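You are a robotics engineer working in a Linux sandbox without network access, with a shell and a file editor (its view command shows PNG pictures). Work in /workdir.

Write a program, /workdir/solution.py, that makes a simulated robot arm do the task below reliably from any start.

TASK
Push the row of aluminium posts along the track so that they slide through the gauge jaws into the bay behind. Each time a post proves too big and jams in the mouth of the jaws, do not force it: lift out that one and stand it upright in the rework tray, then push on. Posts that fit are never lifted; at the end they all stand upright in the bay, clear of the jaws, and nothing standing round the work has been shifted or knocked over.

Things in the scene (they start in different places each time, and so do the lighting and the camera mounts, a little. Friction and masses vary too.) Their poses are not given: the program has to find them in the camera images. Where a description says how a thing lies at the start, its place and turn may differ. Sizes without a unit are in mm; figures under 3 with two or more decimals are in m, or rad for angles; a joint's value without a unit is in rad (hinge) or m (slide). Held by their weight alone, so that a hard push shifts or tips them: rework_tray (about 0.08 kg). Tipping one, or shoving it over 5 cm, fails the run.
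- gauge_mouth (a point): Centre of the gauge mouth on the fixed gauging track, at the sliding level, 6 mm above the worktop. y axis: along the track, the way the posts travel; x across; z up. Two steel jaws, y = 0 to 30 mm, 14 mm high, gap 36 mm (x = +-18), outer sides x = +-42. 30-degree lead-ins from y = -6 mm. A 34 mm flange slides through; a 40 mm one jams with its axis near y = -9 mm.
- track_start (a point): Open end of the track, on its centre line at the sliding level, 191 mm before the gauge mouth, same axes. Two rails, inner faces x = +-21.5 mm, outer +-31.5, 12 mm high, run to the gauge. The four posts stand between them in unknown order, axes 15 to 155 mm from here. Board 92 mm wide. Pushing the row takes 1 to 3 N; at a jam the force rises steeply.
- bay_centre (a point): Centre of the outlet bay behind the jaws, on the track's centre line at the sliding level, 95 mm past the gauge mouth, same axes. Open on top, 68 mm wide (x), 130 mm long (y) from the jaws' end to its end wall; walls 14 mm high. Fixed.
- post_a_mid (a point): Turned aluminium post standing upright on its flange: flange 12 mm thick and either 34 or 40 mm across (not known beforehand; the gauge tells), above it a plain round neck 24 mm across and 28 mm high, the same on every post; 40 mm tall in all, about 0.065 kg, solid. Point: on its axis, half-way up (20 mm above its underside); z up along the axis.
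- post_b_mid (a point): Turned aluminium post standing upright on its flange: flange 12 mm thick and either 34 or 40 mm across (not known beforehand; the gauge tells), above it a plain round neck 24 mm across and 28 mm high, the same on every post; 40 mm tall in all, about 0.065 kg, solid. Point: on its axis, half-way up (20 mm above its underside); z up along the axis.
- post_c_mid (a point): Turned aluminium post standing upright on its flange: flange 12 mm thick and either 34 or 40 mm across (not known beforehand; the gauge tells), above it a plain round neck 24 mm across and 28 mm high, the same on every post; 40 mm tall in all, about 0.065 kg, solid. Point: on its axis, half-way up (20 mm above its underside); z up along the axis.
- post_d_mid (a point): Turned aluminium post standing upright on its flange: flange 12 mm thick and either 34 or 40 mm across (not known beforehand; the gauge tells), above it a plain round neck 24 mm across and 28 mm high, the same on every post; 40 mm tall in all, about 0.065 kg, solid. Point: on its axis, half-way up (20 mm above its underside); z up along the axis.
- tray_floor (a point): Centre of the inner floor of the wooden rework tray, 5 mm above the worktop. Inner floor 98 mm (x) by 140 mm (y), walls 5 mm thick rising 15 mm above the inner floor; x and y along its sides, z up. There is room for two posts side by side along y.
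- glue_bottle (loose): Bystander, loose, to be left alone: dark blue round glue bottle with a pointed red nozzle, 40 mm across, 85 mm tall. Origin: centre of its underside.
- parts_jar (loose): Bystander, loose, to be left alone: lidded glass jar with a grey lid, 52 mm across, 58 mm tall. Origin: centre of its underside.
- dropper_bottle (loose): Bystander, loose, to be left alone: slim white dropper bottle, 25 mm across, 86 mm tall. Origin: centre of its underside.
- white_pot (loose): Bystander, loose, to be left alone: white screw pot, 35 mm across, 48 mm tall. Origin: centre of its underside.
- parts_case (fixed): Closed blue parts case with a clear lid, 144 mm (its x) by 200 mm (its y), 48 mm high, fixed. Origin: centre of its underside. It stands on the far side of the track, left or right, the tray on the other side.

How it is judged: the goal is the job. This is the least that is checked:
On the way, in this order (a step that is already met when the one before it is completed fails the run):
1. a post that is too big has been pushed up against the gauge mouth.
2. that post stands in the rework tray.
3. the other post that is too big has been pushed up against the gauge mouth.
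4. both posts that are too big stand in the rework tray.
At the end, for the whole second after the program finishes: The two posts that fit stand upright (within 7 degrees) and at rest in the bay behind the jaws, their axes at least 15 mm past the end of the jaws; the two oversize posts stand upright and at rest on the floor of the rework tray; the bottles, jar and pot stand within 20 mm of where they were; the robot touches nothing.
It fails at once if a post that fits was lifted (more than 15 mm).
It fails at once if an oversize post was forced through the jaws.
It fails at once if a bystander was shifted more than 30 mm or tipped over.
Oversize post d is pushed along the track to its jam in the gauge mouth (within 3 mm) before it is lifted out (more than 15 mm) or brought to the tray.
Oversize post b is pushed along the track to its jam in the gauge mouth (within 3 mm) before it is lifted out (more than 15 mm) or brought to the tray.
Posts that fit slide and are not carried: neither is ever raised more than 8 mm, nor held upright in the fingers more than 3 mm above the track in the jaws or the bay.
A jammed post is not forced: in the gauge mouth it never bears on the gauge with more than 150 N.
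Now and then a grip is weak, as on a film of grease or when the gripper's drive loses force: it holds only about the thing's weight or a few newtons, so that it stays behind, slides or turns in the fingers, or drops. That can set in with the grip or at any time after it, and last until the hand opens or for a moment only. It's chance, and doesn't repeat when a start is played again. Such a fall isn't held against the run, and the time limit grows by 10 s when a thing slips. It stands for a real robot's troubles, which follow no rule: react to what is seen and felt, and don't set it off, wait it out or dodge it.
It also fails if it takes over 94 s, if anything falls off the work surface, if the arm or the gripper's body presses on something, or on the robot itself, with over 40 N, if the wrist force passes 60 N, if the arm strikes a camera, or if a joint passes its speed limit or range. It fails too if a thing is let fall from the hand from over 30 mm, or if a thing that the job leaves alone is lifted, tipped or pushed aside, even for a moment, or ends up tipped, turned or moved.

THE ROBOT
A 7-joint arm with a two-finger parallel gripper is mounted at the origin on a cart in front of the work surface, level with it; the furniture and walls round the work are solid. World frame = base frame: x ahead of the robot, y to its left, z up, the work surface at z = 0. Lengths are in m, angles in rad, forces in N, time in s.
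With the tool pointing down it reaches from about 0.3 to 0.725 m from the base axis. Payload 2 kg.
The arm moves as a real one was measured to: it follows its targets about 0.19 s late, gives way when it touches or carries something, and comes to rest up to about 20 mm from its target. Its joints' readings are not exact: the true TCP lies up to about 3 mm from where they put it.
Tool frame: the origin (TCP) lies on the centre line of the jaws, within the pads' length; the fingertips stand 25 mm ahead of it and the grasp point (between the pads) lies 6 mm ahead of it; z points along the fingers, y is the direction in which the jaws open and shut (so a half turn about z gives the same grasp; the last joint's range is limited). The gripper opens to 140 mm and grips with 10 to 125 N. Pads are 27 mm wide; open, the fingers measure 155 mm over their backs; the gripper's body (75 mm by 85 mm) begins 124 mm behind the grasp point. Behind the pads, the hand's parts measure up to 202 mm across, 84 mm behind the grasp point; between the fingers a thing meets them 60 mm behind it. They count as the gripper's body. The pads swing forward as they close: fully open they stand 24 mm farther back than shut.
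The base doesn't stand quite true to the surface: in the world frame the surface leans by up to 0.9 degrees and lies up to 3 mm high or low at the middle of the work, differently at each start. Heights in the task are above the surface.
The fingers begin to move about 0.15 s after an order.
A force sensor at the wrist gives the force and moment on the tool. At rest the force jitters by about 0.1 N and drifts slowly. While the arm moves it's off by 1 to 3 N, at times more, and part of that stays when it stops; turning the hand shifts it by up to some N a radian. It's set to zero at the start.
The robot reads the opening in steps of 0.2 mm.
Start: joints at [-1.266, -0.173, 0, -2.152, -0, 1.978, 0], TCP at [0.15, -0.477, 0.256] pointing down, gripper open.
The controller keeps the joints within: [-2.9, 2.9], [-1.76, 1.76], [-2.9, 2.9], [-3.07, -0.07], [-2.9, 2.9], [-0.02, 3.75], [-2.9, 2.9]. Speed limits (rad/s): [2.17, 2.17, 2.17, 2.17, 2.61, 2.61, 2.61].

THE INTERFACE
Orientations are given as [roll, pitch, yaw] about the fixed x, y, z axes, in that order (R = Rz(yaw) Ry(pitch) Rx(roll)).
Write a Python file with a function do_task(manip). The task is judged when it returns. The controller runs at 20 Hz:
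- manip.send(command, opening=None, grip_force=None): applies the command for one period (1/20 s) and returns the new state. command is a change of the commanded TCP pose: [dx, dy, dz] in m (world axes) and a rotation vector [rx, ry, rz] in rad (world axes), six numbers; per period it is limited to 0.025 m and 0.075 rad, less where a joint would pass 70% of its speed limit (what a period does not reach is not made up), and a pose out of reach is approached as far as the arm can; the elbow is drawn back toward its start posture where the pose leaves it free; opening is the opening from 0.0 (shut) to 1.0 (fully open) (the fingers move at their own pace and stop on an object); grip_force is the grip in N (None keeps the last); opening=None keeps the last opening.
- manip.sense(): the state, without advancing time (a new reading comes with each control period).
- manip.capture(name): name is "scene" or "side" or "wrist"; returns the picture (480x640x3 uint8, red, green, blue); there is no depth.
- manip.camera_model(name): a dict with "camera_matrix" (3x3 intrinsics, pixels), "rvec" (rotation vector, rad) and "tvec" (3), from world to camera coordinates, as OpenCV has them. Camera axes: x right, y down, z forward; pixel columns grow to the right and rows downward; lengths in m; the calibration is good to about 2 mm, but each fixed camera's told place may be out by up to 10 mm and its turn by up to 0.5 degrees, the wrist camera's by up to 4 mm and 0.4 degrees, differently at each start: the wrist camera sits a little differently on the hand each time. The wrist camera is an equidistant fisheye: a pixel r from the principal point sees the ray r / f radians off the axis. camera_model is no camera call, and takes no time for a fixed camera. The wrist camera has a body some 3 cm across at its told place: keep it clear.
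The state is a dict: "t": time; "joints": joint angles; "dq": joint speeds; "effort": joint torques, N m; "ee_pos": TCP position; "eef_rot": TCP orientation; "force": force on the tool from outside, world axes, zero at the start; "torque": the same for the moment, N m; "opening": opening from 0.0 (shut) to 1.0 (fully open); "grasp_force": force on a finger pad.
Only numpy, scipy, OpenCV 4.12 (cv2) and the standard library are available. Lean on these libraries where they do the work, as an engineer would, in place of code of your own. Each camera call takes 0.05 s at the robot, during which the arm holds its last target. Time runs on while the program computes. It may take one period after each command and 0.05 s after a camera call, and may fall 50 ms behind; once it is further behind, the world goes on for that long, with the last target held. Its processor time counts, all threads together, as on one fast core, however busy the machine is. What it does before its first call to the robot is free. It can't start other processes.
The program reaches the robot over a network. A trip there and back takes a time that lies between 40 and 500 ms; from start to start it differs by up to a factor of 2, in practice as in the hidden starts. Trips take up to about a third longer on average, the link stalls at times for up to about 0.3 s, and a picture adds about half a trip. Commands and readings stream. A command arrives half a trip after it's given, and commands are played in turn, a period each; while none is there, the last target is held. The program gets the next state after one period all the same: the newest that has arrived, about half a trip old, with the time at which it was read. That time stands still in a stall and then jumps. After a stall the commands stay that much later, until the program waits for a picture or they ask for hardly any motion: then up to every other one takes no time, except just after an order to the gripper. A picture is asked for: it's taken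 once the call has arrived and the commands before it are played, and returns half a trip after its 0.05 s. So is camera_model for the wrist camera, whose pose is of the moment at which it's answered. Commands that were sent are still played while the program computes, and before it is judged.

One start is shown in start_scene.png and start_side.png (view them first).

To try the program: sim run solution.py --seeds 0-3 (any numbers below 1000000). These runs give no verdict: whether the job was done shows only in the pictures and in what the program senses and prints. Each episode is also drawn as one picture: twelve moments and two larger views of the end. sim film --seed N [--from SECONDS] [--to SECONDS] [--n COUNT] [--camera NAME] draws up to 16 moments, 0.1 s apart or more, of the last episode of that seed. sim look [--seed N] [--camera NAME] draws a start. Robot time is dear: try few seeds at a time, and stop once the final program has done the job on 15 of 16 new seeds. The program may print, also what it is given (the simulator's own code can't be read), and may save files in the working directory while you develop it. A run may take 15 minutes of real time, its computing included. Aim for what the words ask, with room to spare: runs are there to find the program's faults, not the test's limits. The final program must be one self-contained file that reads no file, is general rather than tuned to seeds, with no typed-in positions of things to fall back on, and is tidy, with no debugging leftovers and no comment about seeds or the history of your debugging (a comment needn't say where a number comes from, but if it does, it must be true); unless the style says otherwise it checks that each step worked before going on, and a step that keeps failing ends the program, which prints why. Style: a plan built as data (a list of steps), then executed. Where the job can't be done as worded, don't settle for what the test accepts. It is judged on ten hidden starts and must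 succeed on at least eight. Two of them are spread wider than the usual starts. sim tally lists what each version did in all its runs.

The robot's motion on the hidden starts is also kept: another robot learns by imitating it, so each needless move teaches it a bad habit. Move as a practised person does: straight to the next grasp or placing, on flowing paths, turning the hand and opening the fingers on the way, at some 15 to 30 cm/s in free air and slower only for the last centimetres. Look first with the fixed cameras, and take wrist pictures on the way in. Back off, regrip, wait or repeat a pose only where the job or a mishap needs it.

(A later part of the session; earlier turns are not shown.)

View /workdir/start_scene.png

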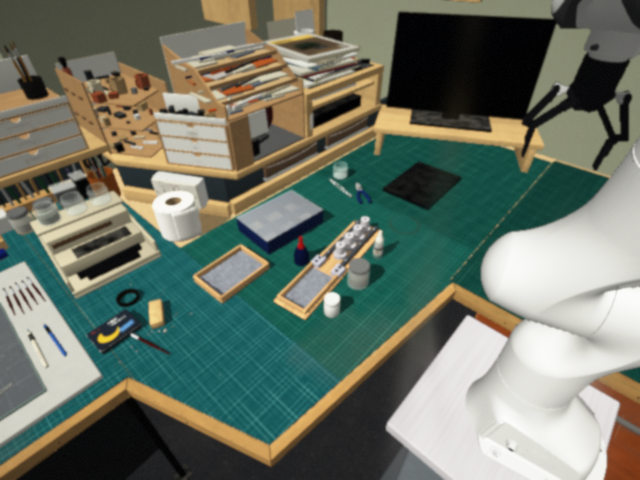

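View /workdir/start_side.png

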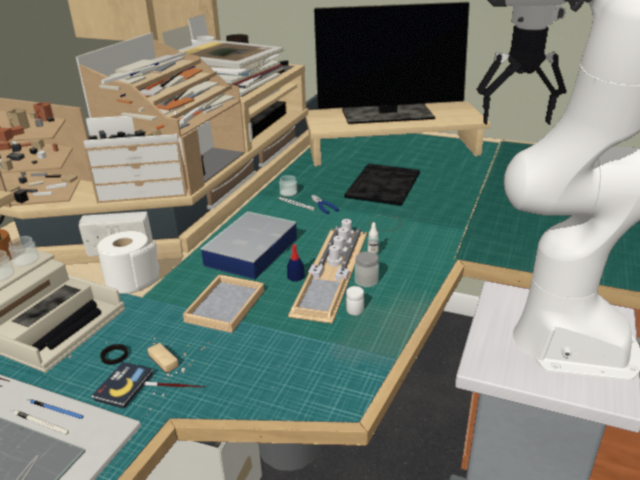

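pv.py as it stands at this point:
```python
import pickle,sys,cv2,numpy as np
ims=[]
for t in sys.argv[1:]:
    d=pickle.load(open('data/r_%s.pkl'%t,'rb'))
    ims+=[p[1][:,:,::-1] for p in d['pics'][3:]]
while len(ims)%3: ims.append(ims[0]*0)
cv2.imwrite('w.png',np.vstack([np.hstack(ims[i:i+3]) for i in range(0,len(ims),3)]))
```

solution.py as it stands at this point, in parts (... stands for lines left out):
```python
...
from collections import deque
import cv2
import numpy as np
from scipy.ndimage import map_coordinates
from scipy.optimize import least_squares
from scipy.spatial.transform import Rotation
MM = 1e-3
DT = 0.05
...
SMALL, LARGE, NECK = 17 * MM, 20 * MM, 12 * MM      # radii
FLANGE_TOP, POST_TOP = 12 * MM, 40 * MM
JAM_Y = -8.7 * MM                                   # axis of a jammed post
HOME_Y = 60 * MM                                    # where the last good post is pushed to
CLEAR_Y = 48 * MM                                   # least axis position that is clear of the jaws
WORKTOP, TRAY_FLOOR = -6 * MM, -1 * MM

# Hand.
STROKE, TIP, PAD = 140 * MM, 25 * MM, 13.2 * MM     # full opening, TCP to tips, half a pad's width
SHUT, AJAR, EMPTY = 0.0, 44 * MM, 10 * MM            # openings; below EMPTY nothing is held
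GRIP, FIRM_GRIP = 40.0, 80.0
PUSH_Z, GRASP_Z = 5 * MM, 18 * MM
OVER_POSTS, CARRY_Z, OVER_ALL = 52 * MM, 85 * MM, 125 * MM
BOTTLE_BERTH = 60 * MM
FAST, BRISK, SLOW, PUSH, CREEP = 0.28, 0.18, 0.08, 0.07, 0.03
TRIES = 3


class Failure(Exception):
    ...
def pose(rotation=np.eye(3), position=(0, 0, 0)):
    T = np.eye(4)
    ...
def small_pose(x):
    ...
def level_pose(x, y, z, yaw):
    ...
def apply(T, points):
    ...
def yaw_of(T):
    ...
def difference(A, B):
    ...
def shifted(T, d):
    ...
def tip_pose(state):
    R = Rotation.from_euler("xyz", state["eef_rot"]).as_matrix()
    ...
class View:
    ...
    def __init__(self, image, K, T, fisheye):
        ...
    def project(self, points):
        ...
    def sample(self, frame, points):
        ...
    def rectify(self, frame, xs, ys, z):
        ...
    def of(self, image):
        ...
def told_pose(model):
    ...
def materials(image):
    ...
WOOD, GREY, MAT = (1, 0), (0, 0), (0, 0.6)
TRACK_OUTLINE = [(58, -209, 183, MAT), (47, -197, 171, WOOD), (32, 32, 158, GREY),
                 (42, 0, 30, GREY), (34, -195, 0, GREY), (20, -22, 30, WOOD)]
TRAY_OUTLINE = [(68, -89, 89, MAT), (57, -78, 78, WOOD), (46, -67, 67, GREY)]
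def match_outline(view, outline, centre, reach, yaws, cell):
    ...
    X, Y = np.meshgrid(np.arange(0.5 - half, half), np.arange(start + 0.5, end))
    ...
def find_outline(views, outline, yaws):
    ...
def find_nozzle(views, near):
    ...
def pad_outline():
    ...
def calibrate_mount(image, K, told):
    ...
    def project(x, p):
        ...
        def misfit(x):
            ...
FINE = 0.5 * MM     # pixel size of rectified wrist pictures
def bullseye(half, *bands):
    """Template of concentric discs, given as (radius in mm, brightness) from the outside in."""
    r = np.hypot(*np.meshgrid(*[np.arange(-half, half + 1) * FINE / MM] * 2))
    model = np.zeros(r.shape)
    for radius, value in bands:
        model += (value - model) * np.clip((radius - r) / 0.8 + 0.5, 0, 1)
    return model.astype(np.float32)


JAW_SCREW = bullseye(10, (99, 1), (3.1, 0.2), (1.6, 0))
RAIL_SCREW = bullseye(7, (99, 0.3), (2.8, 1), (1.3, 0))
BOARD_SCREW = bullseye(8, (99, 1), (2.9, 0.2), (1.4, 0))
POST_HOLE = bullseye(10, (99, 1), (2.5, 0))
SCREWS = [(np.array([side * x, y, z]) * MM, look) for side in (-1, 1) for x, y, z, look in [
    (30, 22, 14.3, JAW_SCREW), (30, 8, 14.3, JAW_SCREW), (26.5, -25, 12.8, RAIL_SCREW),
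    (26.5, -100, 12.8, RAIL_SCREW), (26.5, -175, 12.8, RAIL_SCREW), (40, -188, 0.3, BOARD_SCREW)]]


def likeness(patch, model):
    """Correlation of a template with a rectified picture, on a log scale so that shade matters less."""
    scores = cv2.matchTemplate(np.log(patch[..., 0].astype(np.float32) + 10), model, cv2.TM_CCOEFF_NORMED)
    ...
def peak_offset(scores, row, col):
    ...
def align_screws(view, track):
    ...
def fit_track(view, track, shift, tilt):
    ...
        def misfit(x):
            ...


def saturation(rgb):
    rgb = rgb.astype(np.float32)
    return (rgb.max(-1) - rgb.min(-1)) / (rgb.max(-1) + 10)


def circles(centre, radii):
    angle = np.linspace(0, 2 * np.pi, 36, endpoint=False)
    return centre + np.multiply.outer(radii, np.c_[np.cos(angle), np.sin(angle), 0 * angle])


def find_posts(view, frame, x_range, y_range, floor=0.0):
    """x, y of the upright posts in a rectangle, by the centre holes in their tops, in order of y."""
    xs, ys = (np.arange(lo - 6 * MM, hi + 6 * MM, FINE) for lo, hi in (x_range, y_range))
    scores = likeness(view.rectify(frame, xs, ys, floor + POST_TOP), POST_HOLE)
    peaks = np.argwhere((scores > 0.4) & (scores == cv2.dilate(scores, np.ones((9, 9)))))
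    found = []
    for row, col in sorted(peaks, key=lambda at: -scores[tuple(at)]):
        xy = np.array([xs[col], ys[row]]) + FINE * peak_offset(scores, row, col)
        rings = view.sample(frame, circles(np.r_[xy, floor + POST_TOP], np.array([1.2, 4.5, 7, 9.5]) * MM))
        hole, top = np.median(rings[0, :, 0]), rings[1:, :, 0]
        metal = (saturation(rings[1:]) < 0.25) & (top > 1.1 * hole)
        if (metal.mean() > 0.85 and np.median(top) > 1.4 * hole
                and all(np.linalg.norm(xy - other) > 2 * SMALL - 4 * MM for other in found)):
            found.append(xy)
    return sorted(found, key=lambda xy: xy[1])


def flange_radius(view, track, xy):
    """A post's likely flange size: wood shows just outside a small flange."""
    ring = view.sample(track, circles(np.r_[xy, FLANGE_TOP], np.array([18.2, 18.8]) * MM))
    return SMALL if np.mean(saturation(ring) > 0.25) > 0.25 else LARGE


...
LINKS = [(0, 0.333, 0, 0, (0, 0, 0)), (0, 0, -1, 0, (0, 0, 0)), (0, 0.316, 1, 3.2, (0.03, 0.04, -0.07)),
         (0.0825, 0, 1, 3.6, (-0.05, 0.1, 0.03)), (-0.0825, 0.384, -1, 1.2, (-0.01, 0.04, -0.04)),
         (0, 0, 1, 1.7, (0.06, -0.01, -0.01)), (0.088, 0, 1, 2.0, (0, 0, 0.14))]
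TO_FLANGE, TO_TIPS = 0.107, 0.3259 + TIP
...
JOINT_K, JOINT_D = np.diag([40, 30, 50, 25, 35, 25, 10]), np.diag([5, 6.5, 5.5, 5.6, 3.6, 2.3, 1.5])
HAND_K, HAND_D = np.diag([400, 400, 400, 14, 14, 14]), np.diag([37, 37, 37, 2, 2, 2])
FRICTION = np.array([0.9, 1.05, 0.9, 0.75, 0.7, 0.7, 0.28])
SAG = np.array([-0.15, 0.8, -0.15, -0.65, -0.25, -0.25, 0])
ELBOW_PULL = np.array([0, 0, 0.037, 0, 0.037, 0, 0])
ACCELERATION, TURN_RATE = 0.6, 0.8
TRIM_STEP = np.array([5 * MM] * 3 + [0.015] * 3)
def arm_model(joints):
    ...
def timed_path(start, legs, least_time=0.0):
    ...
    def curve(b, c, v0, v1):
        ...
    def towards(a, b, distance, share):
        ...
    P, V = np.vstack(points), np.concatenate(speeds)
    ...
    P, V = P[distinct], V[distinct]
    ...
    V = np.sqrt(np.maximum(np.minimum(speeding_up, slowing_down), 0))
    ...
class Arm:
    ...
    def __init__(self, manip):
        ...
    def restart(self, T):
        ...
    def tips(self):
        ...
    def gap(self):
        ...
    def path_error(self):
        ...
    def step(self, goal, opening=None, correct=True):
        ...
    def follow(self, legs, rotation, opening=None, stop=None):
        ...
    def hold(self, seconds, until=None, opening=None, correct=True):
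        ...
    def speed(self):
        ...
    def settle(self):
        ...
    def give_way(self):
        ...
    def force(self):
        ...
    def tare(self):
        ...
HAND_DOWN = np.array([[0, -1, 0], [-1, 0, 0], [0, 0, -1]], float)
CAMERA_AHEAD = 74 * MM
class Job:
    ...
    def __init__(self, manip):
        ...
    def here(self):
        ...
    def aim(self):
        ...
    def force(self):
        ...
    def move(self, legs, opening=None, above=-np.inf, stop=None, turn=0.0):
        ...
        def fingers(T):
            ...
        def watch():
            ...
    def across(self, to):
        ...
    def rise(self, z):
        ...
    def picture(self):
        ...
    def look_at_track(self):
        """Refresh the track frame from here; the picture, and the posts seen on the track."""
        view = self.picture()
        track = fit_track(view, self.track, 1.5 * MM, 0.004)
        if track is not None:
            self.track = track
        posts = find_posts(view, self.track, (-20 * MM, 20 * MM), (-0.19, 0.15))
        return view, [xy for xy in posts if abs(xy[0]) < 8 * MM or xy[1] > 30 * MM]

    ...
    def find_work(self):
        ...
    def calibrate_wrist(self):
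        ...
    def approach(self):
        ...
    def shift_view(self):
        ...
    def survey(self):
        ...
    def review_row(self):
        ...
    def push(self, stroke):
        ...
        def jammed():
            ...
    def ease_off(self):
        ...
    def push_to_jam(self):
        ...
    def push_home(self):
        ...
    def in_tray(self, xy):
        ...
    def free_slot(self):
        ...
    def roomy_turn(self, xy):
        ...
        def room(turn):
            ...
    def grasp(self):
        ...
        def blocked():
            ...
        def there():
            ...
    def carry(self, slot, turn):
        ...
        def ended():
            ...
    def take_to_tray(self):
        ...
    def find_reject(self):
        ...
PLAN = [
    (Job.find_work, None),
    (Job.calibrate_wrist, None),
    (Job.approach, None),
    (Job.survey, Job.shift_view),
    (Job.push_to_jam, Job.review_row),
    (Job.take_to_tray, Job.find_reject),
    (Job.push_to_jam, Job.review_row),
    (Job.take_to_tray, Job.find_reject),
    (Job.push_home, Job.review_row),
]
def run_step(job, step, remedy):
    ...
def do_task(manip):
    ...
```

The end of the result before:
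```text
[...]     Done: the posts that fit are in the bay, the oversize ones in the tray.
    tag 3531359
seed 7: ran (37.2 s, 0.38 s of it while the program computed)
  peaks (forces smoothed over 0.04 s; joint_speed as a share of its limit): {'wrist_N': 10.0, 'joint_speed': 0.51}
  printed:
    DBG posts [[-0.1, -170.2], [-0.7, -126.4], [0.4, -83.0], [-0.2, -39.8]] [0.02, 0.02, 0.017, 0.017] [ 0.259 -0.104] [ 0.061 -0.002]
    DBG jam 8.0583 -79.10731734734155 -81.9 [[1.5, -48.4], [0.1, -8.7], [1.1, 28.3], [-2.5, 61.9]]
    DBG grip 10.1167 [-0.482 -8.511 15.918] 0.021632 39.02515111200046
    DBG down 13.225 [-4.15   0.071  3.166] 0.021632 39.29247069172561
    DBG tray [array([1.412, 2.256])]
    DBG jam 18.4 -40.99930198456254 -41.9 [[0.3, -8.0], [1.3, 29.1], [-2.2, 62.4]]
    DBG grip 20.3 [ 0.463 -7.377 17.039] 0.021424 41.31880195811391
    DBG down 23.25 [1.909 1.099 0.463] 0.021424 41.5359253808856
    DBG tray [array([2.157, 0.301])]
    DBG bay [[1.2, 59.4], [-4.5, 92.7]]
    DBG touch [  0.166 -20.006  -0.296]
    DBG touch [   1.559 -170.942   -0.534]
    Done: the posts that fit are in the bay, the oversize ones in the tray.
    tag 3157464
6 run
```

```bash
cd /workdir; python pv.py 3211143; cat > ba2.py <<'E'
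from solution import *
import pickle,glob
np.set_printoptions(precision=2,suppress=True,linewidth=200)
obs=[];Fs=[];views=[]
for k,f in enumerate(sorted(glob.glob('data/r_*'))):
    d=pickle.load(open(f,'rb'));F=d['track'];Fs.append(F)
    for n,im,s,_ in d['pics'][3:]:
        v=View(im,d['K'],tip_pose(s)@d['mount'],True);G=fit_track(v,F,.003,.005)
        if G is None: continue
        pts=[];px=[]
        for j,(p,look) in enumerate(SCREWS):
            n=len(look)//2+4;grid=np.arange(-n,n+1)*FINE
            sc=likeness(v.rectify(G,p[0]+grid,p[1]+grid,p[2]),look);_,score,_,(c,r)=cv2.minMaxLoc(sc)
            if score>.78 and max(abs(grid[[c,r]]))<.0017: pts.append(j);px.append(v.project(apply(G,p+np.r_[grid[[c,r]]+FINE*peak_offset(sc,r,c),0])))
        if len(pts)>=4: obs.append((k,v,pts,np.array(px),s['t']))
g0=np.array([30,22,8,14.3,26.5,-25,-100,-175,12.8,40,-188,.3])
def P(g):
    a=[(g[0],g[1],g[3]),(g[0],g[2],g[3])]+[(g[4],y,g[8]) for y in g[5:8]]+[tuple(g[9:12])]
    return np.vstack([np.array(a)*[s,1,1] for s in(-1,1)])/1e3
nF=len(Fs)
def fun(z):
    p=P(z[:12]);zf=z[12:12+6*nF].reshape(-1,6)/1e3;zv=z[12+6*nF:].reshape(-1,6)/1e3;out=[]
    for i,(k,v,pts,px,t) in enumerate(obs): out.append((v.project(apply(Fs[k]@small_pose(zf[k])@small_pose(zv[i]),p[pts]))-px).ravel()/.12)
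    return np.concatenate(out+[(zv/[.001,.001,.0007,.002,.002,.002]).ravel(),[(z[0]-30)*100,(z[1]+z[2]-30)*100,(z[11]-.3)*100]])
r=least_squares(fun,np.r_[g0,np.zeros(6*nF+6*len(obs))],loss='soft_l1',max_nfev=15);print(r.x[:12],np.median(abs(r.fun)))
zf=r.x[12:12+6*nF].reshape(-1,6);print(zf)
for F,z in zip(Fs,zf): G=F@small_pose(z/1e3);print(G[:3,3]*1e3,G[2,:2]*57.3)
for o,z in zip(obs,r.x[12+6*nF:].reshape(-1,6)): print(o[0],o[4],len(o[2]),z)
E
python ba2.py
```

View /workdir/w.png

```text
[  30.07   22.      8.     13.58   26.5   -24.81  -99.76 -174.79   12.4    39.83 -187.38    0.3 ] 0.6847068840206324
[[ 1.12 -0.25 -0.88  0.1   0.01  0.01]
 [ 1.47 -0.15 -0.59  0.08  0.03 -0.27]
 [ 0.73  0.4   0.93 -0.07  0.03 -0.42]
 [ 1.57 -0.47 -0.39 -0.01  0.    0.11]
 [ 1.25  0.29 -0.83  0.09  0.02 -0.18]
 [ 1.02 -0.14  0.28 -0.01  0.02 -0.17]
 [ 1.11 -0.26 -0.26 -0.01  0.03 -0.21]
 [ 1.07  1.    0.45  0.01  0.03 -0.13]]
[512.8   62.82   8.02] [-0.07 -0.65]
[485.64  63.36  11.93] [-0.28 -0.6 ]
[437.97   9.16  10.11] [0.17 0.64]
[480.66 -22.54   6.11] [ 0.42 -0.23]
[488.85 -57.95  11.54] [-0.58 -1.56]
[407.8  145.78   8.82] [-0.9  -0.47]
[477.23 -45.15   7.51] [-0.08  0.18]
[427.41   0.81  11.41] [-1.06 -0.79]
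0 3.6417 8 [ 1.09 -0.64 -0.5   0.06  0.02 -0.05]
0 16.975 5 [ 1.12  0.56 -0.46  0.03  0.01  0.04]
0 28.5083 4 [-1.14 -0.17  0.13  0.01 -0.01  0.02]
1 3.425 12 [ 0.36 -0.79 -0.65  0.07  0.02 -0.4 ]
1 6.7333 4 [ 1.2   0.54 -0.03  0.    0.01  0.16]
1 18.1417 6 [-0.15  0.1   0.13  0.01  0.   -0.02]
2 3.7083 12 [ 0.52 -0.86  0.22 -0.03  0.03 -0.46]
2 8.225 7 [ 0.97  1.17  0.33 -0.04  0.01  0.04]
2 18.6 6 [-0.1   0.43  0.28 -0.01 -0.01 -0.03]
2 28.4667 4 [-0.69 -0.35  0.03  0.01 -0.    0.02]
3 3.3083 10 [ 0.63 -1.13 -0.23  0.    0.02 -0.29]
3 6.8333 4 [ 0.93  0.75 -0.05 -0.    0.    0.21]
3 8.6583 9 [ 0.21 -0.78 -0.25 -0.    0.   -0.05]
3 11.1917 4 [ 0.34  0.73 -0.22  0.01 -0.    0.16]
3 21.5583 4 [ 0.72  0.78  0.12 -0.01  0.01  0.03]
3 23.3333 7 [-0.6  -1.    0.12  0.   -0.01  0.03]
3 25.9667 5 [0.83 0.03 0.11 0.   0.01 0.01]
3 36.1583 4 [-1.57  0.17  0.05 -0.   -0.02  0.02]
4 3.35 11 [ 0.89 -1.32 -0.88  0.08  0.03 -0.33]
4 8.1 7 [ 0.91  0.97 -0.31  0.    0.    0.13]
4 17.5583 6 [ 0.64  1.27  0.15 -0.02  0.   -0.01]
4 27.8417 4 [-1.26 -0.65  0.25  0.02 -0.01  0.04]
5 3.9 12 [ 0.31 -1.38  0.08 -0.01  0.02 -0.4 ]
5 7.925 7 [ 1.35  0.9  -0.    0.01  0.01  0.12]
5 17.975 6 [ 0.33  0.32  0.16 -0.   -0.    0.11]
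5 29.7833 4 [-1.01  0.01  0.02  0.   -0.02 -0.  ]
6 3.5833 8 [ 1.26 -1.07 -0.33  0.01  0.03 -0.24]
6 7.2917 6 [ 1.12  0.58 -0.33 -0.01  0.02 -0.02]
6 19.1583 6 [-0.21  0.24  0.42 -0.01 -0.    0.04]
6 28.5917 4 [-1.08  0.    0.01  0.   -0.01  0.01]
7 3.8833 11 [ 0.21 -0.72  0.06  0.    0.01 -0.36]
7 7.8333 7 [ 1.09  0.99 -0.15  0.01  0.01  0.22]
7 19.0833 5 [ 0.79  1.74  0.31 -0.02  0.01 -0.01]
7 31.2667 4 [-1.07 -1.03  0.21  0.02 -0.01  0.02]
```

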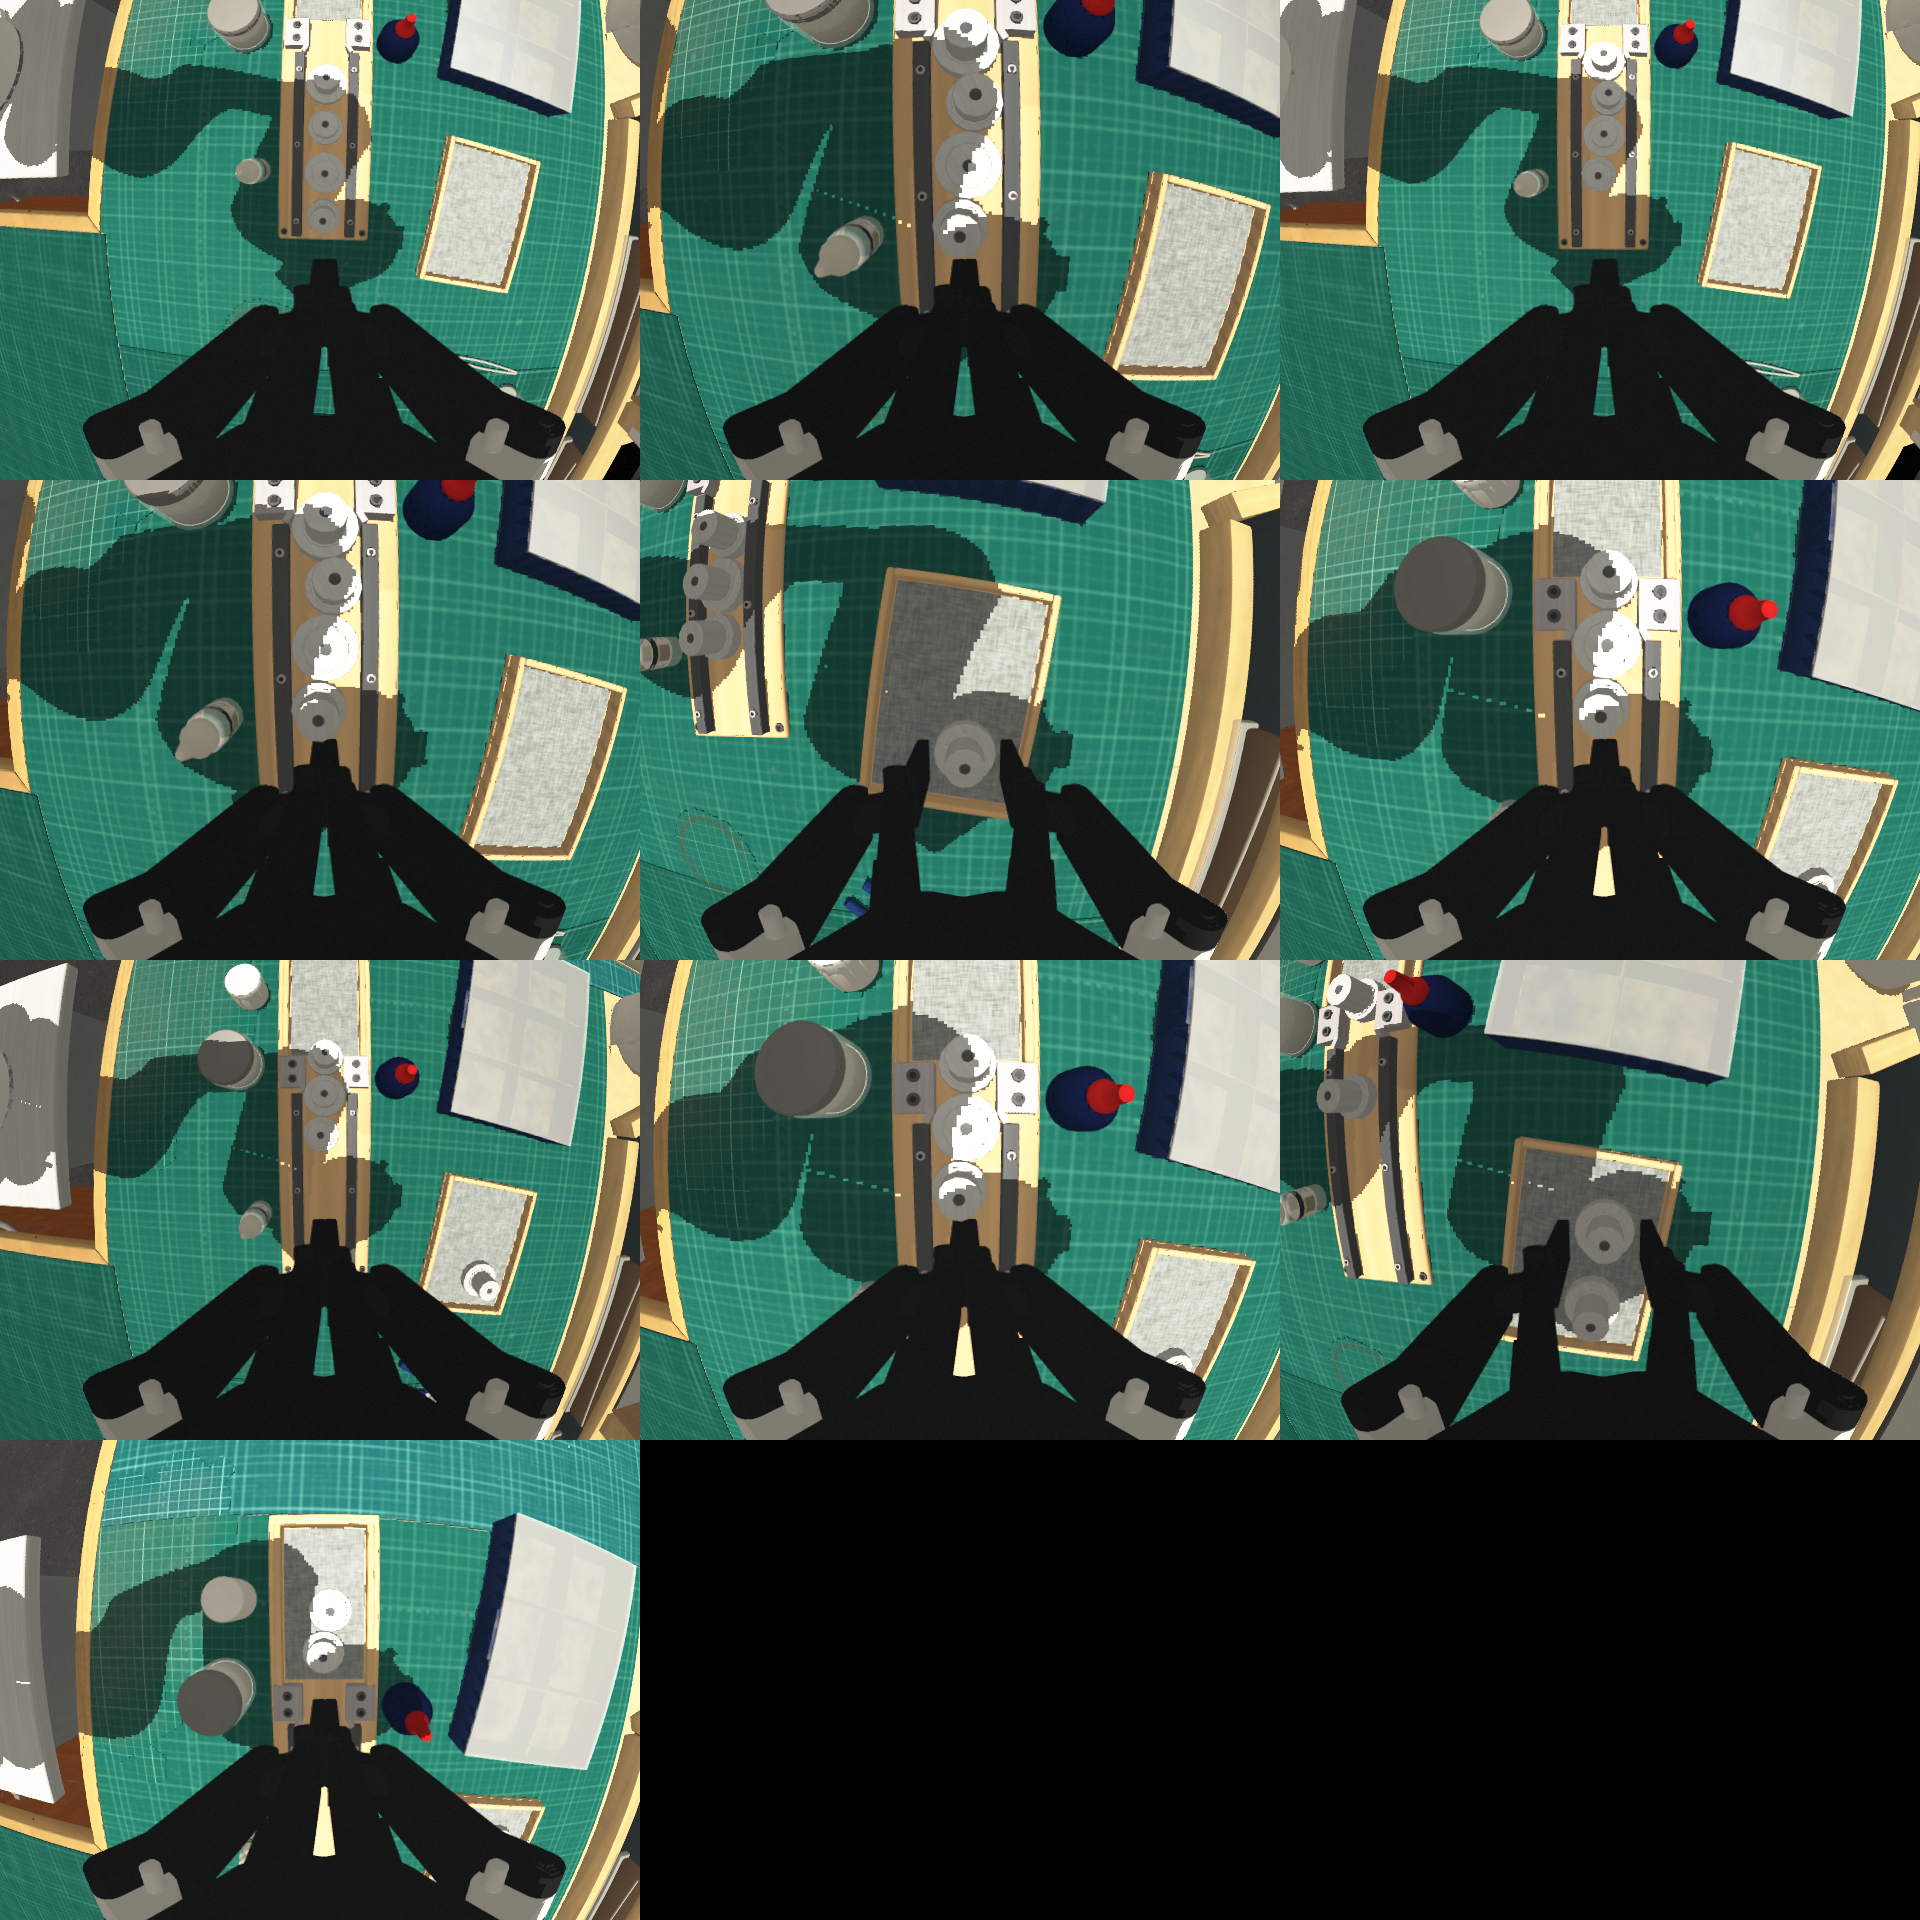

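```bash
cd /workdir; python - <<'E'
s=open('ba2.py').read()
s=s[:s.index('nF=len')]+'''
nF=len(Fs);mounts=[];tolds=[]
for f in sorted(glob.glob('data/r_*')):
    d=pickle.load(open(f,'rb'));told=np.linalg.inv(tip_pose(d['pics'][2][2]))@told_pose(d['models']['wrist'])
    mounts.append(d['mount']);print(difference(d['mount'],told)*1e3)
def fun(z):
    p=P(z[:12]);zf=z[12:12+6*nF].reshape(-1,6)/1e3;zr=z[12+6*nF:12+9*nF].reshape(-1,3)/1e3;zv=z[13+9*nF:].reshape(-1,3)/1e3;out=[]
    for i,(k,v,pts,px,t) in enumerate(obs):
        K=v.K.copy();K[0,0]*=1+z[12+9*nF]/1e3*0
        w=View(None,K,v.T@np.linalg.inv(mounts[k])@small_pose(np.r_[0,0,0,zr[k]])@mounts[k],True)
        out.append((w.project(apply(Fs[k]@small_pose(zf[k])@pose(position=zv[i]),p[pts]))-px).ravel()/.12)
    return np.concatenate(out+[(zv/.0005).ravel(),(zr/.01).ravel(),[(z[0]-30)*100,(z[1]+z[2]-30)*100,(z[11]-.3)*100]])
r=least_squares(fun,np.r_[g0,np.zeros(9*nF+1+3*len(obs))],loss='soft_l1',x_scale='jac',max_nfev=40);print(r.x[:12],np.median(abs(r.fun)))
zf=r.x[12:12+6*nF].reshape(-1,6);print(r.x[12+6*nF:12+9*nF].reshape(-1,3))
for F,z in zip(Fs,zf): G=F@small_pose(z/1e3);print(G[:3,3]*1e3,G[2,:2]*57.3)
for o,z in zip(obs,r.x[13+9*nF:].reshape(-1,3)): print(o[0],o[4],len(o[2]),z)
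'''
open('ba3.py','w').write(s)
E
python ba3.py
```

```text
[-2.16  0.54 -0.73 -4.75 -0.63 -1.44]
[-1.03  1.55  0.86  1.66 -3.42  4.6 ]
[ 0.62 -0.78  0.86 -1.06 -2.11  4.16]
[ 0.82  0.87  1.57  1.35 -0.6   0.62]
[ 1.27  0.74 -3.06  1.3   1.    3.54]
[-1.1  -1.6   0.39  2.58  0.37  0.99]
[ 3.46  1.58 -1.47 -1.26  0.24 -2.26]
[0.24 2.06 2.73 1.28 0.11 1.02]
[  30.     21.98    8.02   15.28   26.52  -24.73  -99.81 -175.2    14.74   40.27 -188.52    0.3 ] 0.7188456728385972
[[  3.45 -11.82 -13.25]
 [  3.35  -7.56  -8.48]
 [  3.42  -4.67  -8.23]
 [  6.81  -9.51  -9.29]
 [  3.69 -14.69 -10.81]
 [  6.56  -6.22  -8.33]
 [  2.19  -9.23 -11.66]
 [  7.1   -8.1   -7.68]]
[512.59  64.04   7.01] [-0.29  0.66]
[485.38  64.05  11.03] [-0.49  0.9 ]
[437.7    9.71   8.9 ] [-0.42  1.34]
[480.23 -21.77   5.36] [0.74 0.83]
[488.64 -56.6   11.24] [-0.6   0.47]
[407.48 146.35   7.91] [-0.72  0.62]
[476.54 -44.33   6.69] [-0.6   1.28]
[427.44   1.7   10.86] [-0.88  0.62]
0 3.6417 8 [-0.01  0.18 -0.53]
0 16.975 5 [ 0.19 -0.48  0.13]
0 28.5083 4 [-0.18  0.19  0.27]
1 3.425 12 [-0.13  0.03 -0.27]
1 6.7333 4 [0.43 0.12 0.11]
1 18.1417 6 [-0.22 -0.15  0.13]
2 3.7083 12 [-0.06 -0.37  0.2 ]
2 8.225 7 [ 0.58  0.72 -0.07]
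2 18.6 6 [-0.26  0.13  0.26]
2 28.4667 4 [-0.09 -0.27 -0.47]
3 3.3083 10 [ 0.25 -0.2   0.06]
3 6.8333 4 [-0.    0.14 -0.17]
3 8.6583 9 [-0.05  0.03  0.1 ]
3 11.1917 4 [-0.54  0.13 -0.68]
3 21.5583 4 [0.37 0.14 0.09]
3 23.3333 7 [-0.19 -0.29  0.36]
3 25.9667 5 [ 0.53 -0.59  0.09]
3 36.1583 4 [-0.35  0.68 -0.07]
4 3.35 11 [-0.08 -0.17 -0.23]
4 8.1 7 [ 0.09 -0.16  0.35]
4 17.5583 6 [0.22 0.33 0.13]
4 27.8417 4 [-0.23  0.04 -0.23]
5 3.9 12 [-0.12 -0.84  0.36]
5 7.925 7 [ 0.56  0.39 -0.04]
5 17.975 6 [-0.15 -0.13  0.08]
5 29.7833 4 [-0.11  0.28 -0.42]
6 3.5833 8 [ 0.05 -0.22 -0.08]
6 7.2917 6 [ 0.1   0.05 -0.15]
6 19.1583 6 [-0.1  -0.23  0.41]
6 28.5917 4 [-0.05  0.52 -0.1 ]
7 3.8833 11 [-0.17 -0.31  0.29]
7 7.8333 7 [ 0.22  0.25 -0.34]
7 19.0833 5 [0.22 1.11 0.9 ]
7 31.2667 4 [-0.28 -0.77 -0.68]
```

```bash
cd /workdir; cat > tz.py <<'E'
from solution import *
import solution,pickle,glob
np.set_printoptions(precision=1,suppress=True,linewidth=200)
for zs in ([14.3,12.8,-25,-100,-175,-188],[14.3,13.4,-24.8,-99.8,-175,-188],[14.3,13.4,-25,-100,-175,-188]):
  solution.SCREWS[:]=[(np.array([side * x, y, z]) * MM, look) for side in (-1, 1) for x, y, z, look in [
    (30, 22, zs[0], JAW_SCREW), (30, 8, zs[0], JAW_SCREW), (26.5, zs[2], zs[1], RAIL_SCREW),
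    (26.5, zs[3], zs[1], RAIL_SCREW), (26.5, zs[4], zs[1], RAIL_SCREW), (40, zs[5], 0.3, BOARD_SCREW)]]
  print(zs)
  for tag in ['3102124','3211143','3301707','3471367','3531359','3157464']:
    d=pickle.load(open('data/r_%s.pkl'%tag,'rb'));tend=d['pics'][-1][2]['t']
    P=np.array([tip_pose(l[2])[:3,3] for l in d['log'] if l[2]['t']>tend]);L=apply(np.linalg.inv(d['track']),P)
    T=[P[m][np.argmin(L[m,2])] for m in (L[:,1]<-.1,L[:,1]>-.1)]
    F=d['pics'][3][3];out=[]
    for i,(n,im,s,_) in enumerate(d['pics'][3:]):
        v=View(im,d['K'],tip_pose(s)@d['mount'],True)
        G=fit_track(v,align_screws(v,F),.006,.008) if i==0 else fit_track(v,F,.0015,.004)
        if G is not None: F=G;out.append(apply(np.linalg.inv(F),T)[:,2]*1e3)
    print(tag,*out)
E
python tz.py
```

```text
[14.3, 12.8, -25, -100, -175, -188]
3102124 [-0.8  2.8] [-3.6  0.2] [-1.8  1.6] [-4.5 -1.1]
3211143 [-1.4 -0.3] [-2.3  0.7] [-2.   0.1] [-1.9 -0.2] [-2.7 -1.1] [-2.4 -0.9] [-2.2 -1.1] [-3.1 -2.1]
3301707 [-0.8  0.9] [-3.4  0. ] [-4.8 -1.3] [-6.1 -2.8] [-5.7 -2.6]
3471367 [-0.1  0.5] [-1.6  0.2] [-2.6 -1.2] [-2.7 -1.3]
3531359 [-2.  -0.3] [-2.1  0.2] [-3.4 -1.2] [-3.  -0.8]
3157464 [-1.6 -0.4] [-1.6 -0.7] [-1.8 -1.5] [-0.6 -0.3]
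[14.3, 13.4, -24.8, -99.8, -175, -188]
3102124 [-0.1  2.9] [-2.7  0.6] [-1.5  2. ] [-4.5 -1.1]
3211143 [-0.9 -0.4] [-1.1  0.6] [-1.3 -0. ] [-0.8  0.6] [-2.4 -1.1] [-2.3 -1.2] [-2.  -1.2] [-2.9 -2.1]
3301707 [-0.2  0.7] [-2.1 -0.1] [-3.3 -1.2] [-4.5 -2.6] [-4.  -2.3]
3471367 [0.4 0.2] [-0.4  0.3] [-1.6 -1. ] [-1.7 -1.1]
3531359 [-1.2 -0.5] [-0.9 -0.1] [-2.  -1.1] [-1.5 -0.5]
3157464 [-0.9 -0.4] [-0.9 -0.7] [-1.3 -1.6] [ 0.1 -0.2]
[14.3, 13.4, -25, -100, -175, -188]
3102124 [-0.6  2.9] [-3.1  0.7] [-1.8  1.8] [-4.5 -1.1]
3211143 [-1.3 -0.3] [-1.2  0.8] [-1.6  0.1] [-1.   0.4] [-1.9 -0.8] [-1.7 -0.7] [-1.3 -0.8] [-2.5 -2. ]
3301707 [-0.7  0.9] [-2.4  0.2] [-3.6 -1. ] [-4.3 -2. ] [-4.5 -2.3]
3471367 [-0.   0.5] [-0.7  0.4] [-1.3 -0.8] [-1.6 -1.1]
3531359 [-1.7 -0.3] [-1.3  0.4] [-2.7 -1. ] [-2.4 -0.6]
3157464 [-1.4 -0.3] [-0.8 -0.5] [-0.7 -1.1] [ 0.3 -0.1]
```

```bash
cd /workdir; python - <<'E'
s=open('solution.py').read()
s=s.replace("""(26.5, -25, 12.8, RAIL_SCREW),
    (26.5, -100, 12.8, RAIL_SCREW), (26.5, -175, 12.8, RAIL_SCREW)""","""(26.5, -24.8, 13.4, RAIL_SCREW),
    (26.5, -99.8, 13.4, RAIL_SCREW), (26.5, -175, 13.4, RAIL_SCREW)""")
s=s.replace("POST_HOLE = bullseye(10, (99, 1), (2.5, 0))\n","")
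a=s.index("def find_posts");b=s.index("def flange_radius")
s=s[:a]+'''def hole_votes(patch):
    """Per pixel, the share of directions in which the rim of a post's centre hole would be seen.

    Each direction votes alone, so the edge of a shadow across the hole costs only a few votes.
    """
    level = np.log(patch[..., 0].astype(np.float32) + 10)
    centre = (np.array(level.shape[::-1]) - 1) / 2
    votes = np.zeros_like(level)
    for angle in np.linspace(0, 2 * np.pi, 20, endpoint=False):
        direction = np.array([np.cos(angle), np.sin(angle)]) / FINE
        inner, outer = (cv2.getRectSubPix(level, level.shape[::-1], tuple(centre + r * direction))
                        for r in (1.6 * MM, 3.4 * MM))
        votes += np.clip((outer - inner) / 0.3, -1, 1) / 20
    return cv2.GaussianBlur(votes, (0, 0), 1)


def find_posts(view, frame, x_range, y_range, floor=0.0):
    """x, y of the upright posts in a rectangle, by the centre holes in their tops, in order of y."""
    xs, ys = (np.arange(lo - 4 * MM, hi + 4 * MM, FINE) for lo, hi in (x_range, y_range))
    votes = np.pad(hole_votes(view.rectify(frame, xs, ys, floor + POST_TOP))[6:-6, 6:-6], 6)
    peaks = np.argwhere((votes > HOLE) & (votes == cv2.dilate(votes, np.ones((9, 9)))))
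    found = []
    for row, col in sorted(peaks, key=lambda at: -votes[tuple(at)]):
        xy = np.array([xs[col], ys[row]]) + FINE * peak_offset(votes, row, col)
        top = view.sample(frame, circles(np.r_[xy, floor + POST_TOP], np.array([4.5, 7, 10]) * MM))
        flange = view.sample(frame, circles(np.r_[xy, floor + FLANGE_TOP], np.array([15]) * MM))
        if (np.mean(is_metal(top)) > 0.93 and np.mean(is_metal(flange)) > 0.6
                and all(np.linalg.norm(xy - other) > 2 * SMALL - 4 * MM for other in found)):
            found.append(xy)
            if DBG: print("   %.0f,%.0f v%.2f t%.2f f%.2f b%d s%.2f"%(*(xy*1e3),votes[row,col],np.mean(is_metal(top)),np.mean(is_metal(flange)),np.percentile(top[...,0],10),np.median(saturation(top))),end='')
    return sorted(found, key=lambda xy: xy[1])
HOLE=0.3;DBG=0

'''+s[b:]
s=s.replace("def circles(",'''def is_metal(rgb):
    return (saturation(rgb) < 0.25) & (rgb[..., 0] > 65)


def circles(''')
s=s.replace("fit_track(view, self.track, 1.5 * MM, 0.004)","fit_track(view, self.track, 1.5 * MM, 0.002)")
s=s.replace("PUSH_Z, GRASP_Z = 5 * MM","PUSH_Z, GRASP_Z = 4.5 * MM")
open('solution.py','w').write(s)
E
cat > fp.py <<'E'
from solution import *
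import solution,pickle,glob,sys
solution.DBG=1
for f in sorted(glob.glob('data/r_*')):
    d=pickle.load(open(f,'rb'));F=d['pics'][3][3]
    for i,(n,im,s,_) in enumerate(d['pics'][3:]):
        v=View(im,d['K'],tip_pose(s)@d['mount'],True)
        G=fit_track(v,align_screws(v,F),.006,.008) if i==0 else fit_track(v,F,.0015,.002)
        if G is not None: F=G
        h=apply(np.linalg.inv(F),tip_pose(s)[:3,3]);print(f[7:11],'%.0f'%s['t'],end=' ')
        if abs(h[0])<.03: find_posts(v,F,(-.02,.02),(max(-.19,h[1]+.005),.15))
        else: print('TRAY',end='');find_posts(v,F,h[0]+np.array([-.1,.1]),h[1]+np.array([-.1,.1]),-.001)
        print()
E
python fp.py
```

```text
3102 4    1,-170 v0.98 t1.00 f1.00 b239 s0.05   -0,-126 v0.98 t1.00 f1.00 b242 s0.04   1,-40 v0.97 t1.00 f1.00 b251 s0.02   0,-84 v0.97 t1.00 f1.00 b246 s0.03
3102 7    2,-119 v0.94 t1.00 f1.00 b240 s0.05   -2,-86 v0.94 t1.00 f1.00 b242 s0.04   -1,-49 v0.92 t1.00 f1.00 b249 s0.02   0,-9 v0.90 t1.00 f1.00 b253 s0.00
3102 13 TRAY   158,-169 v0.96 t1.00 f1.00 b248 s0.03
3102 17    -4,-46 v0.95 t1.00 f1.00 b243 s0.04   2,-79 v0.94 t1.00 f1.00 b241 s0.05   0,-9 v0.90 t1.00 f1.00 b248 s0.02
3102 23 TRAY   158,-167 v0.95 t1.00 f1.00 b137 s0.08   155,-109 v0.95 t1.00 f1.00 b247 s0.03   170,-137 v0.53 t1.00 f0.75 b143 s0.05
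3102 29    1,58 v0.97 t1.00 f1.00 b242 s0.04   -5,91 v0.97 t1.00 f1.00 b245 s0.04
3127 3    -0,-169 v0.99 t1.00 f1.00 b251 s0.02   0,-84 v0.98 t1.00 f1.00 b255 s0.01   -1,-126 v0.98 t1.00 f1.00 b254 s0.01   -1,-39 v0.97 t1.00 f1.00 b255 s0.00
3127 7    -1,-116 v0.95 t1.00 f1.00 b254 s0.01   -3,-79 v0.94 t1.00 f1.00 b255 s0.00   1,-46 v0.92 t1.00 f1.00 b255 s0.00   -0,-9 v0.91 t1.00 f1.00 b255 s0.00
3127 13 TRAY   219,-165 v0.97 t1.00 f1.00 b154 s0.08
3127 18    -1,29 v0.94 t1.00 f1.00 b254 s0.01   -0,-8 v0.94 t1.00 f1.00 b253 s0.02   3,62 v0.92 t1.00 f1.00 b255 s0.00
3127 24 TRAY   221,-164 v0.99 t1.00 f1.00 b160 s0.07   243,-223 v0.97 t1.00 f1.00 b156 s0.05   235,-194 v0.45 t1.00 f1.00 b82 s0.02   190,-155 v0.44 t0.96 f1.00 b83 s0.02
3127 29    -2,61 v0.97 t1.00 f1.00 b254 s0.01   6,94 v0.96 t1.00 f1.00 b255 s0.00
3157 4    0,-83 v0.99 t1.00 f1.00 b220 s0.05   -0,-170 v0.99 t1.00 f1.00 b167 s0.07   -1,-126 v0.99 t1.00 f1.00 b179 s0.06   -0,-40 v0.98 t1.00 f1.00 b218 s0.05
3157 8    1,-48 v0.94 t1.00 f1.00 b168 s0.07   1,29 v0.92 t1.00 f1.00 b253 s0.00   -3,62 v0.92 t1.00 f1.00 b253 s0.00   -0,-8 v0.90 t1.00 f1.00 b253 s0.00
3157 14 TRAY   269,-131 v0.93 t1.00 f1.00 b119 s0.06   271,-65 v0.48 t1.00 f1.00 b111 s0.02   233,-97 v0.43 t1.00 f1.00 b76 s0.02
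3157 19    0,-8 v0.94 t1.00 f1.00 b200 s0.07   -2,62 v0.91 t1.00 f1.00 b254 s0.00   1,29 v0.90 t1.00 f1.00 b225 s0.00
3157 24 TRAY   269,-131 v0.96 t1.00 f1.00 b252 s0.02   253,-75 v0.93 t1.00 f1.00 b111 s0.06   238,-108 v0.54 t0.97 f0.75 b69 s0.02   253,-44 v0.44 t1.00 f0.81 b91 s0.02
3157 28    1,59 v0.98 t1.00 f1.00 b214 s0.06   -5,93 v0.86 t1.00 f1.00 b223 s0.00
3211 3    0,-40 v0.99 t1.00 f1.00 b142 s0.06   1,-127 v0.97 t1.00 f1.00 b136 s0.07   0,-170 v0.97 t1.00 f1.00 b131 s0.08   0,-83 v0.97 t1.00 f1.00 b140 s0.07   -16,10 v0.64 t0.94 f0.72 b209 s0.09
3211 7    4,-45 v0.93 t1.00 f1.00 b131 s0.06   -4,-119 v0.92 t1.00 f1.00 b121 s0.07   -0,-9 v0.87 t1.00 f1.00 b132 s0.01   -0,-82 v0.76 t1.00 f1.00 b126 s0.06
3211 9    0,-82 v0.98 t1.00 f1.00 b138 s0.07   -5,-119 v0.98 t1.00 f1.00 b134 s0.07   4,-45 v0.97 t1.00 f1.00 b141 s0.06   -0,-9 v0.95 t1.00 f1.00 b255 s0.00
3211 11    -4,-119 v0.94 t1.00 f1.00 b122 s0.07   5,-45 v0.93 t1.00 f1.00 b132 s0.07   -0,-9 v0.77 t1.00 f1.00 b134 s0.02   0,-82 v0.76 t1.00 f1.00 b129 s0.00
3211 17 TRAY   174,-201 v0.92 t1.00 f1.00 b125 s0.08   202,-160 v0.44 t0.94 f0.86 b86 s0.05   180,-126 v0.43 t1.00 f1.00 b86 s0.06   168,-155 v0.32 t1.00 f1.00 b85 s0.05
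3211 22    -3,-45 v0.92 t1.00 f1.00 b131 s0.07   1,28 v0.92 t1.00 f1.00 b142 s0.06   0,-9 v0.86 t1.00 f1.00 b140 s0.00
3211 23    1,28 v0.99 t1.00 f1.00 b132 s0.06   0,-9 v0.98 t1.00 f1.00 b130 s0.07   -3,-45 v0.98 t1.00 f1.00 b126 s0.07
3211 26    -4,-45 v0.93 t1.00 f1.00 b133 s0.07   1,28 v0.93 t1.00 f1.00 b144 s0.06   -0,-9 v0.88 t1.00 f1.00 b144 s0.00
3211 31 TRAY   174,-199 v0.95 t1.00 f0.97 b118 s0.08   182,-143 v0.93 t1.00 f1.00 b119 s0.08   186,-102 v0.39 t0.95 f0.64 b82 s0.05
3211 36    -1,57 v0.98 t1.00 f1.00 b138 s0.07   4,91 v0.91 t1.00 f1.00 b255 s0.00   -10,122 v0.45 t1.00 f1.00 b95 s0.05
3301 3    0,-170 v0.97 t1.00 f1.00 b185 s0.02   1,-38 v0.96 t1.00 f1.00 b245 s0.02   1,-126 v0.95 t1.00 f1.00 b245 s0.02   1,-84 v0.94 t1.00 f1.00 b244 s0.02   20,21 v0.30 t0.94 f0.69 b191 s0.06
3301 8    0,-85 v0.91 t1.00 f1.00 b201 s0.01   -1,29 v0.86 t1.00 f1.00 b251 s0.01   1,-49 v0.85 t1.00 f1.00 b251 s0.01   0,-9 v0.84 t1.00 f1.00 b250 s0.01
3301 13 TRAY   177,-104 v0.94 t1.00 f1.00 b196 s0.11   194,-72 v0.48 t1.00 f1.00 b114 s0.05   142,-77 v0.45 t0.96 f1.00 b108 s0.05
3301 18    0,-45 v0.93 t1.00 f1.00 b191 s0.11   -1,28 v0.88 t1.00 f1.00 b251 s0.01   0,-9 v0.85 t1.00 f1.00 b250 s0.01
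3301 22 TRAY   170,-48 v0.95 t1.00 f1.00 b188 s0.11   178,-104 v0.90 t1.00 f1.00 b189 s0.01   190,-17 v0.65 t1.00 f0.83 b110 s0.06   146,-12 v0.42 t0.96 f0.64 b108 s0.06
3301 28    -3,93 v0.93 t1.00 f1.00 b251 s0.01   2,60 v0.91 t1.00 f1.00 b200 s0.01
3467 4    0,-170 v0.96 t1.00 f1.00 b152 s0.09   -0,-84 v0.94 t1.00 f1.00 b164 s0.09   0,-40 v0.94 t1.00 f1.00 b246 s0.09   -0,-126 v0.86 t1.00 f1.00 b152 s0.19
3467 8    -0,-85 v0.88 t1.00 f1.00 b156 s0.16   -0,-9 v0.86 t1.00 f1.00 b220 s0.05   -1,-48 v0.85 t1.00 f1.00 b162 s0.16   1,28 v0.84 t1.00 f1.00 b251 s0.05
3467 14 TRAY   129,-250 v0.89 t1.00 f1.00 b187 s0.01   166,-229 v0.46 t0.94 f1.00 b127 s0.13
3467 18    1,-45 v0.88 t1.00 f1.00 b160 s0.17   -0,-8 v0.87 t1.00 f1.00 b166 s0.16   1,29 v0.76 t1.00 f1.00 b178 s0.05
3467 24 TRAY   115,-308 v0.90 t1.00 f1.00 b198 s0.01   130,-250 v0.85 t1.00 f1.00 b189 s0.15   151,-287 v0.48 t0.94 f1.00 b127 s0.13   95,-284 v0.34 t0.94 f1.00 b115 s0.11
3467 30    1,92 v0.91 t1.00 f1.00 b143 s0.15   1,58 v0.90 t1.00 f1.00 b143 s0.16   5,134 v0.45 t1.00 f1.00 b101 s0.15
3471 4    0,-82 v0.98 t1.00 f1.00 b233 s0.07   1,-171 v0.98 t1.00 f1.00 b188 s0.12   -0,-126 v0.98 t1.00 f1.00 b198 s0.11   1,-39 v0.97 t1.00 f1.00 b230 s0.07
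3471 7    2,-116 v0.94 t1.00 f1.00 b235 s0.07   -4,-79 v0.92 t1.00 f1.00 b223 s0.06   0,-9 v0.90 t1.00 f1.00 b237 s0.06   -4,-45 v0.82 t1.00 f1.00 b245 s0.00
3471 13 TRAY   151,187 v0.96 t1.00 f1.00 b185 s0.12
3471 19    0,-8 v0.95 t1.00 f1.00 b228 s0.09   -1,29 v0.94 t1.00 f1.00 b239 s0.07   4,62 v0.89 t1.00 f1.00 b250 s0.00   -1,105 v0.36 t0.94 f1.00 b130 s0.08
3471 24 TRAY   154,187 v0.96 t1.00 f1.00 b230 s0.08   148,128 v0.95 t1.00 f1.00 b179 s0.12   133,211 v0.40 t1.00 f1.00 b126 s0.09
3471 29    7,93 v0.97 t1.00 f1.00 b216 s0.11   -1,60 v0.97 t1.00 f1.00 b206 s0.12   11,135 v0.43 t1.00 f1.00 b115 s0.09
3531 4    0,-171 v0.98 t1.00 f1.00 b236 s0.02   1,-39 v0.98 t1.00 f1.00 b238 s0.02   -0,-127 v0.97 t1.00 f1.00 b238 s0.02   -0,-82 v0.97 t1.00 f1.00 b238 s0.02
3531 8    1,-86 v0.93 t1.00 f1.00 b242 s0.02   1,-49 v0.91 t1.00 f1.00 b242 s0.02   0,-9 v0.90 t1.00 f1.00 b242 s0.02   1,28 v0.86 t1.00 f1.00 b242 s0.02
3531 14 TRAY   254,193 v0.95 t1.00 f1.00 b196 s0.06   243,224 v0.34 t1.00 f0.78 b119 s0.03
3531 19    3,-45 v0.92 t1.00 f1.00 b244 s0.01   0,-9 v0.92 t1.00 f1.00 b244 s0.01   1,29 v0.88 t1.00 f1.00 b244 s0.01
3531 25 TRAY   257,134 v0.95 t1.00 f1.00 b185 s0.06   254,195 v0.93 t1.00 f1.00 b248 s0.01   246,164 v0.39 t1.00 f1.00 b112 s0.03   221,181 v0.39 t0.96 f1.00 b118 s0.03
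3531 31    2,60 v0.97 t1.00 f1.00 b237 s0.02   0,94 v0.96 t1.00 f1.00 b237 s0.02
```

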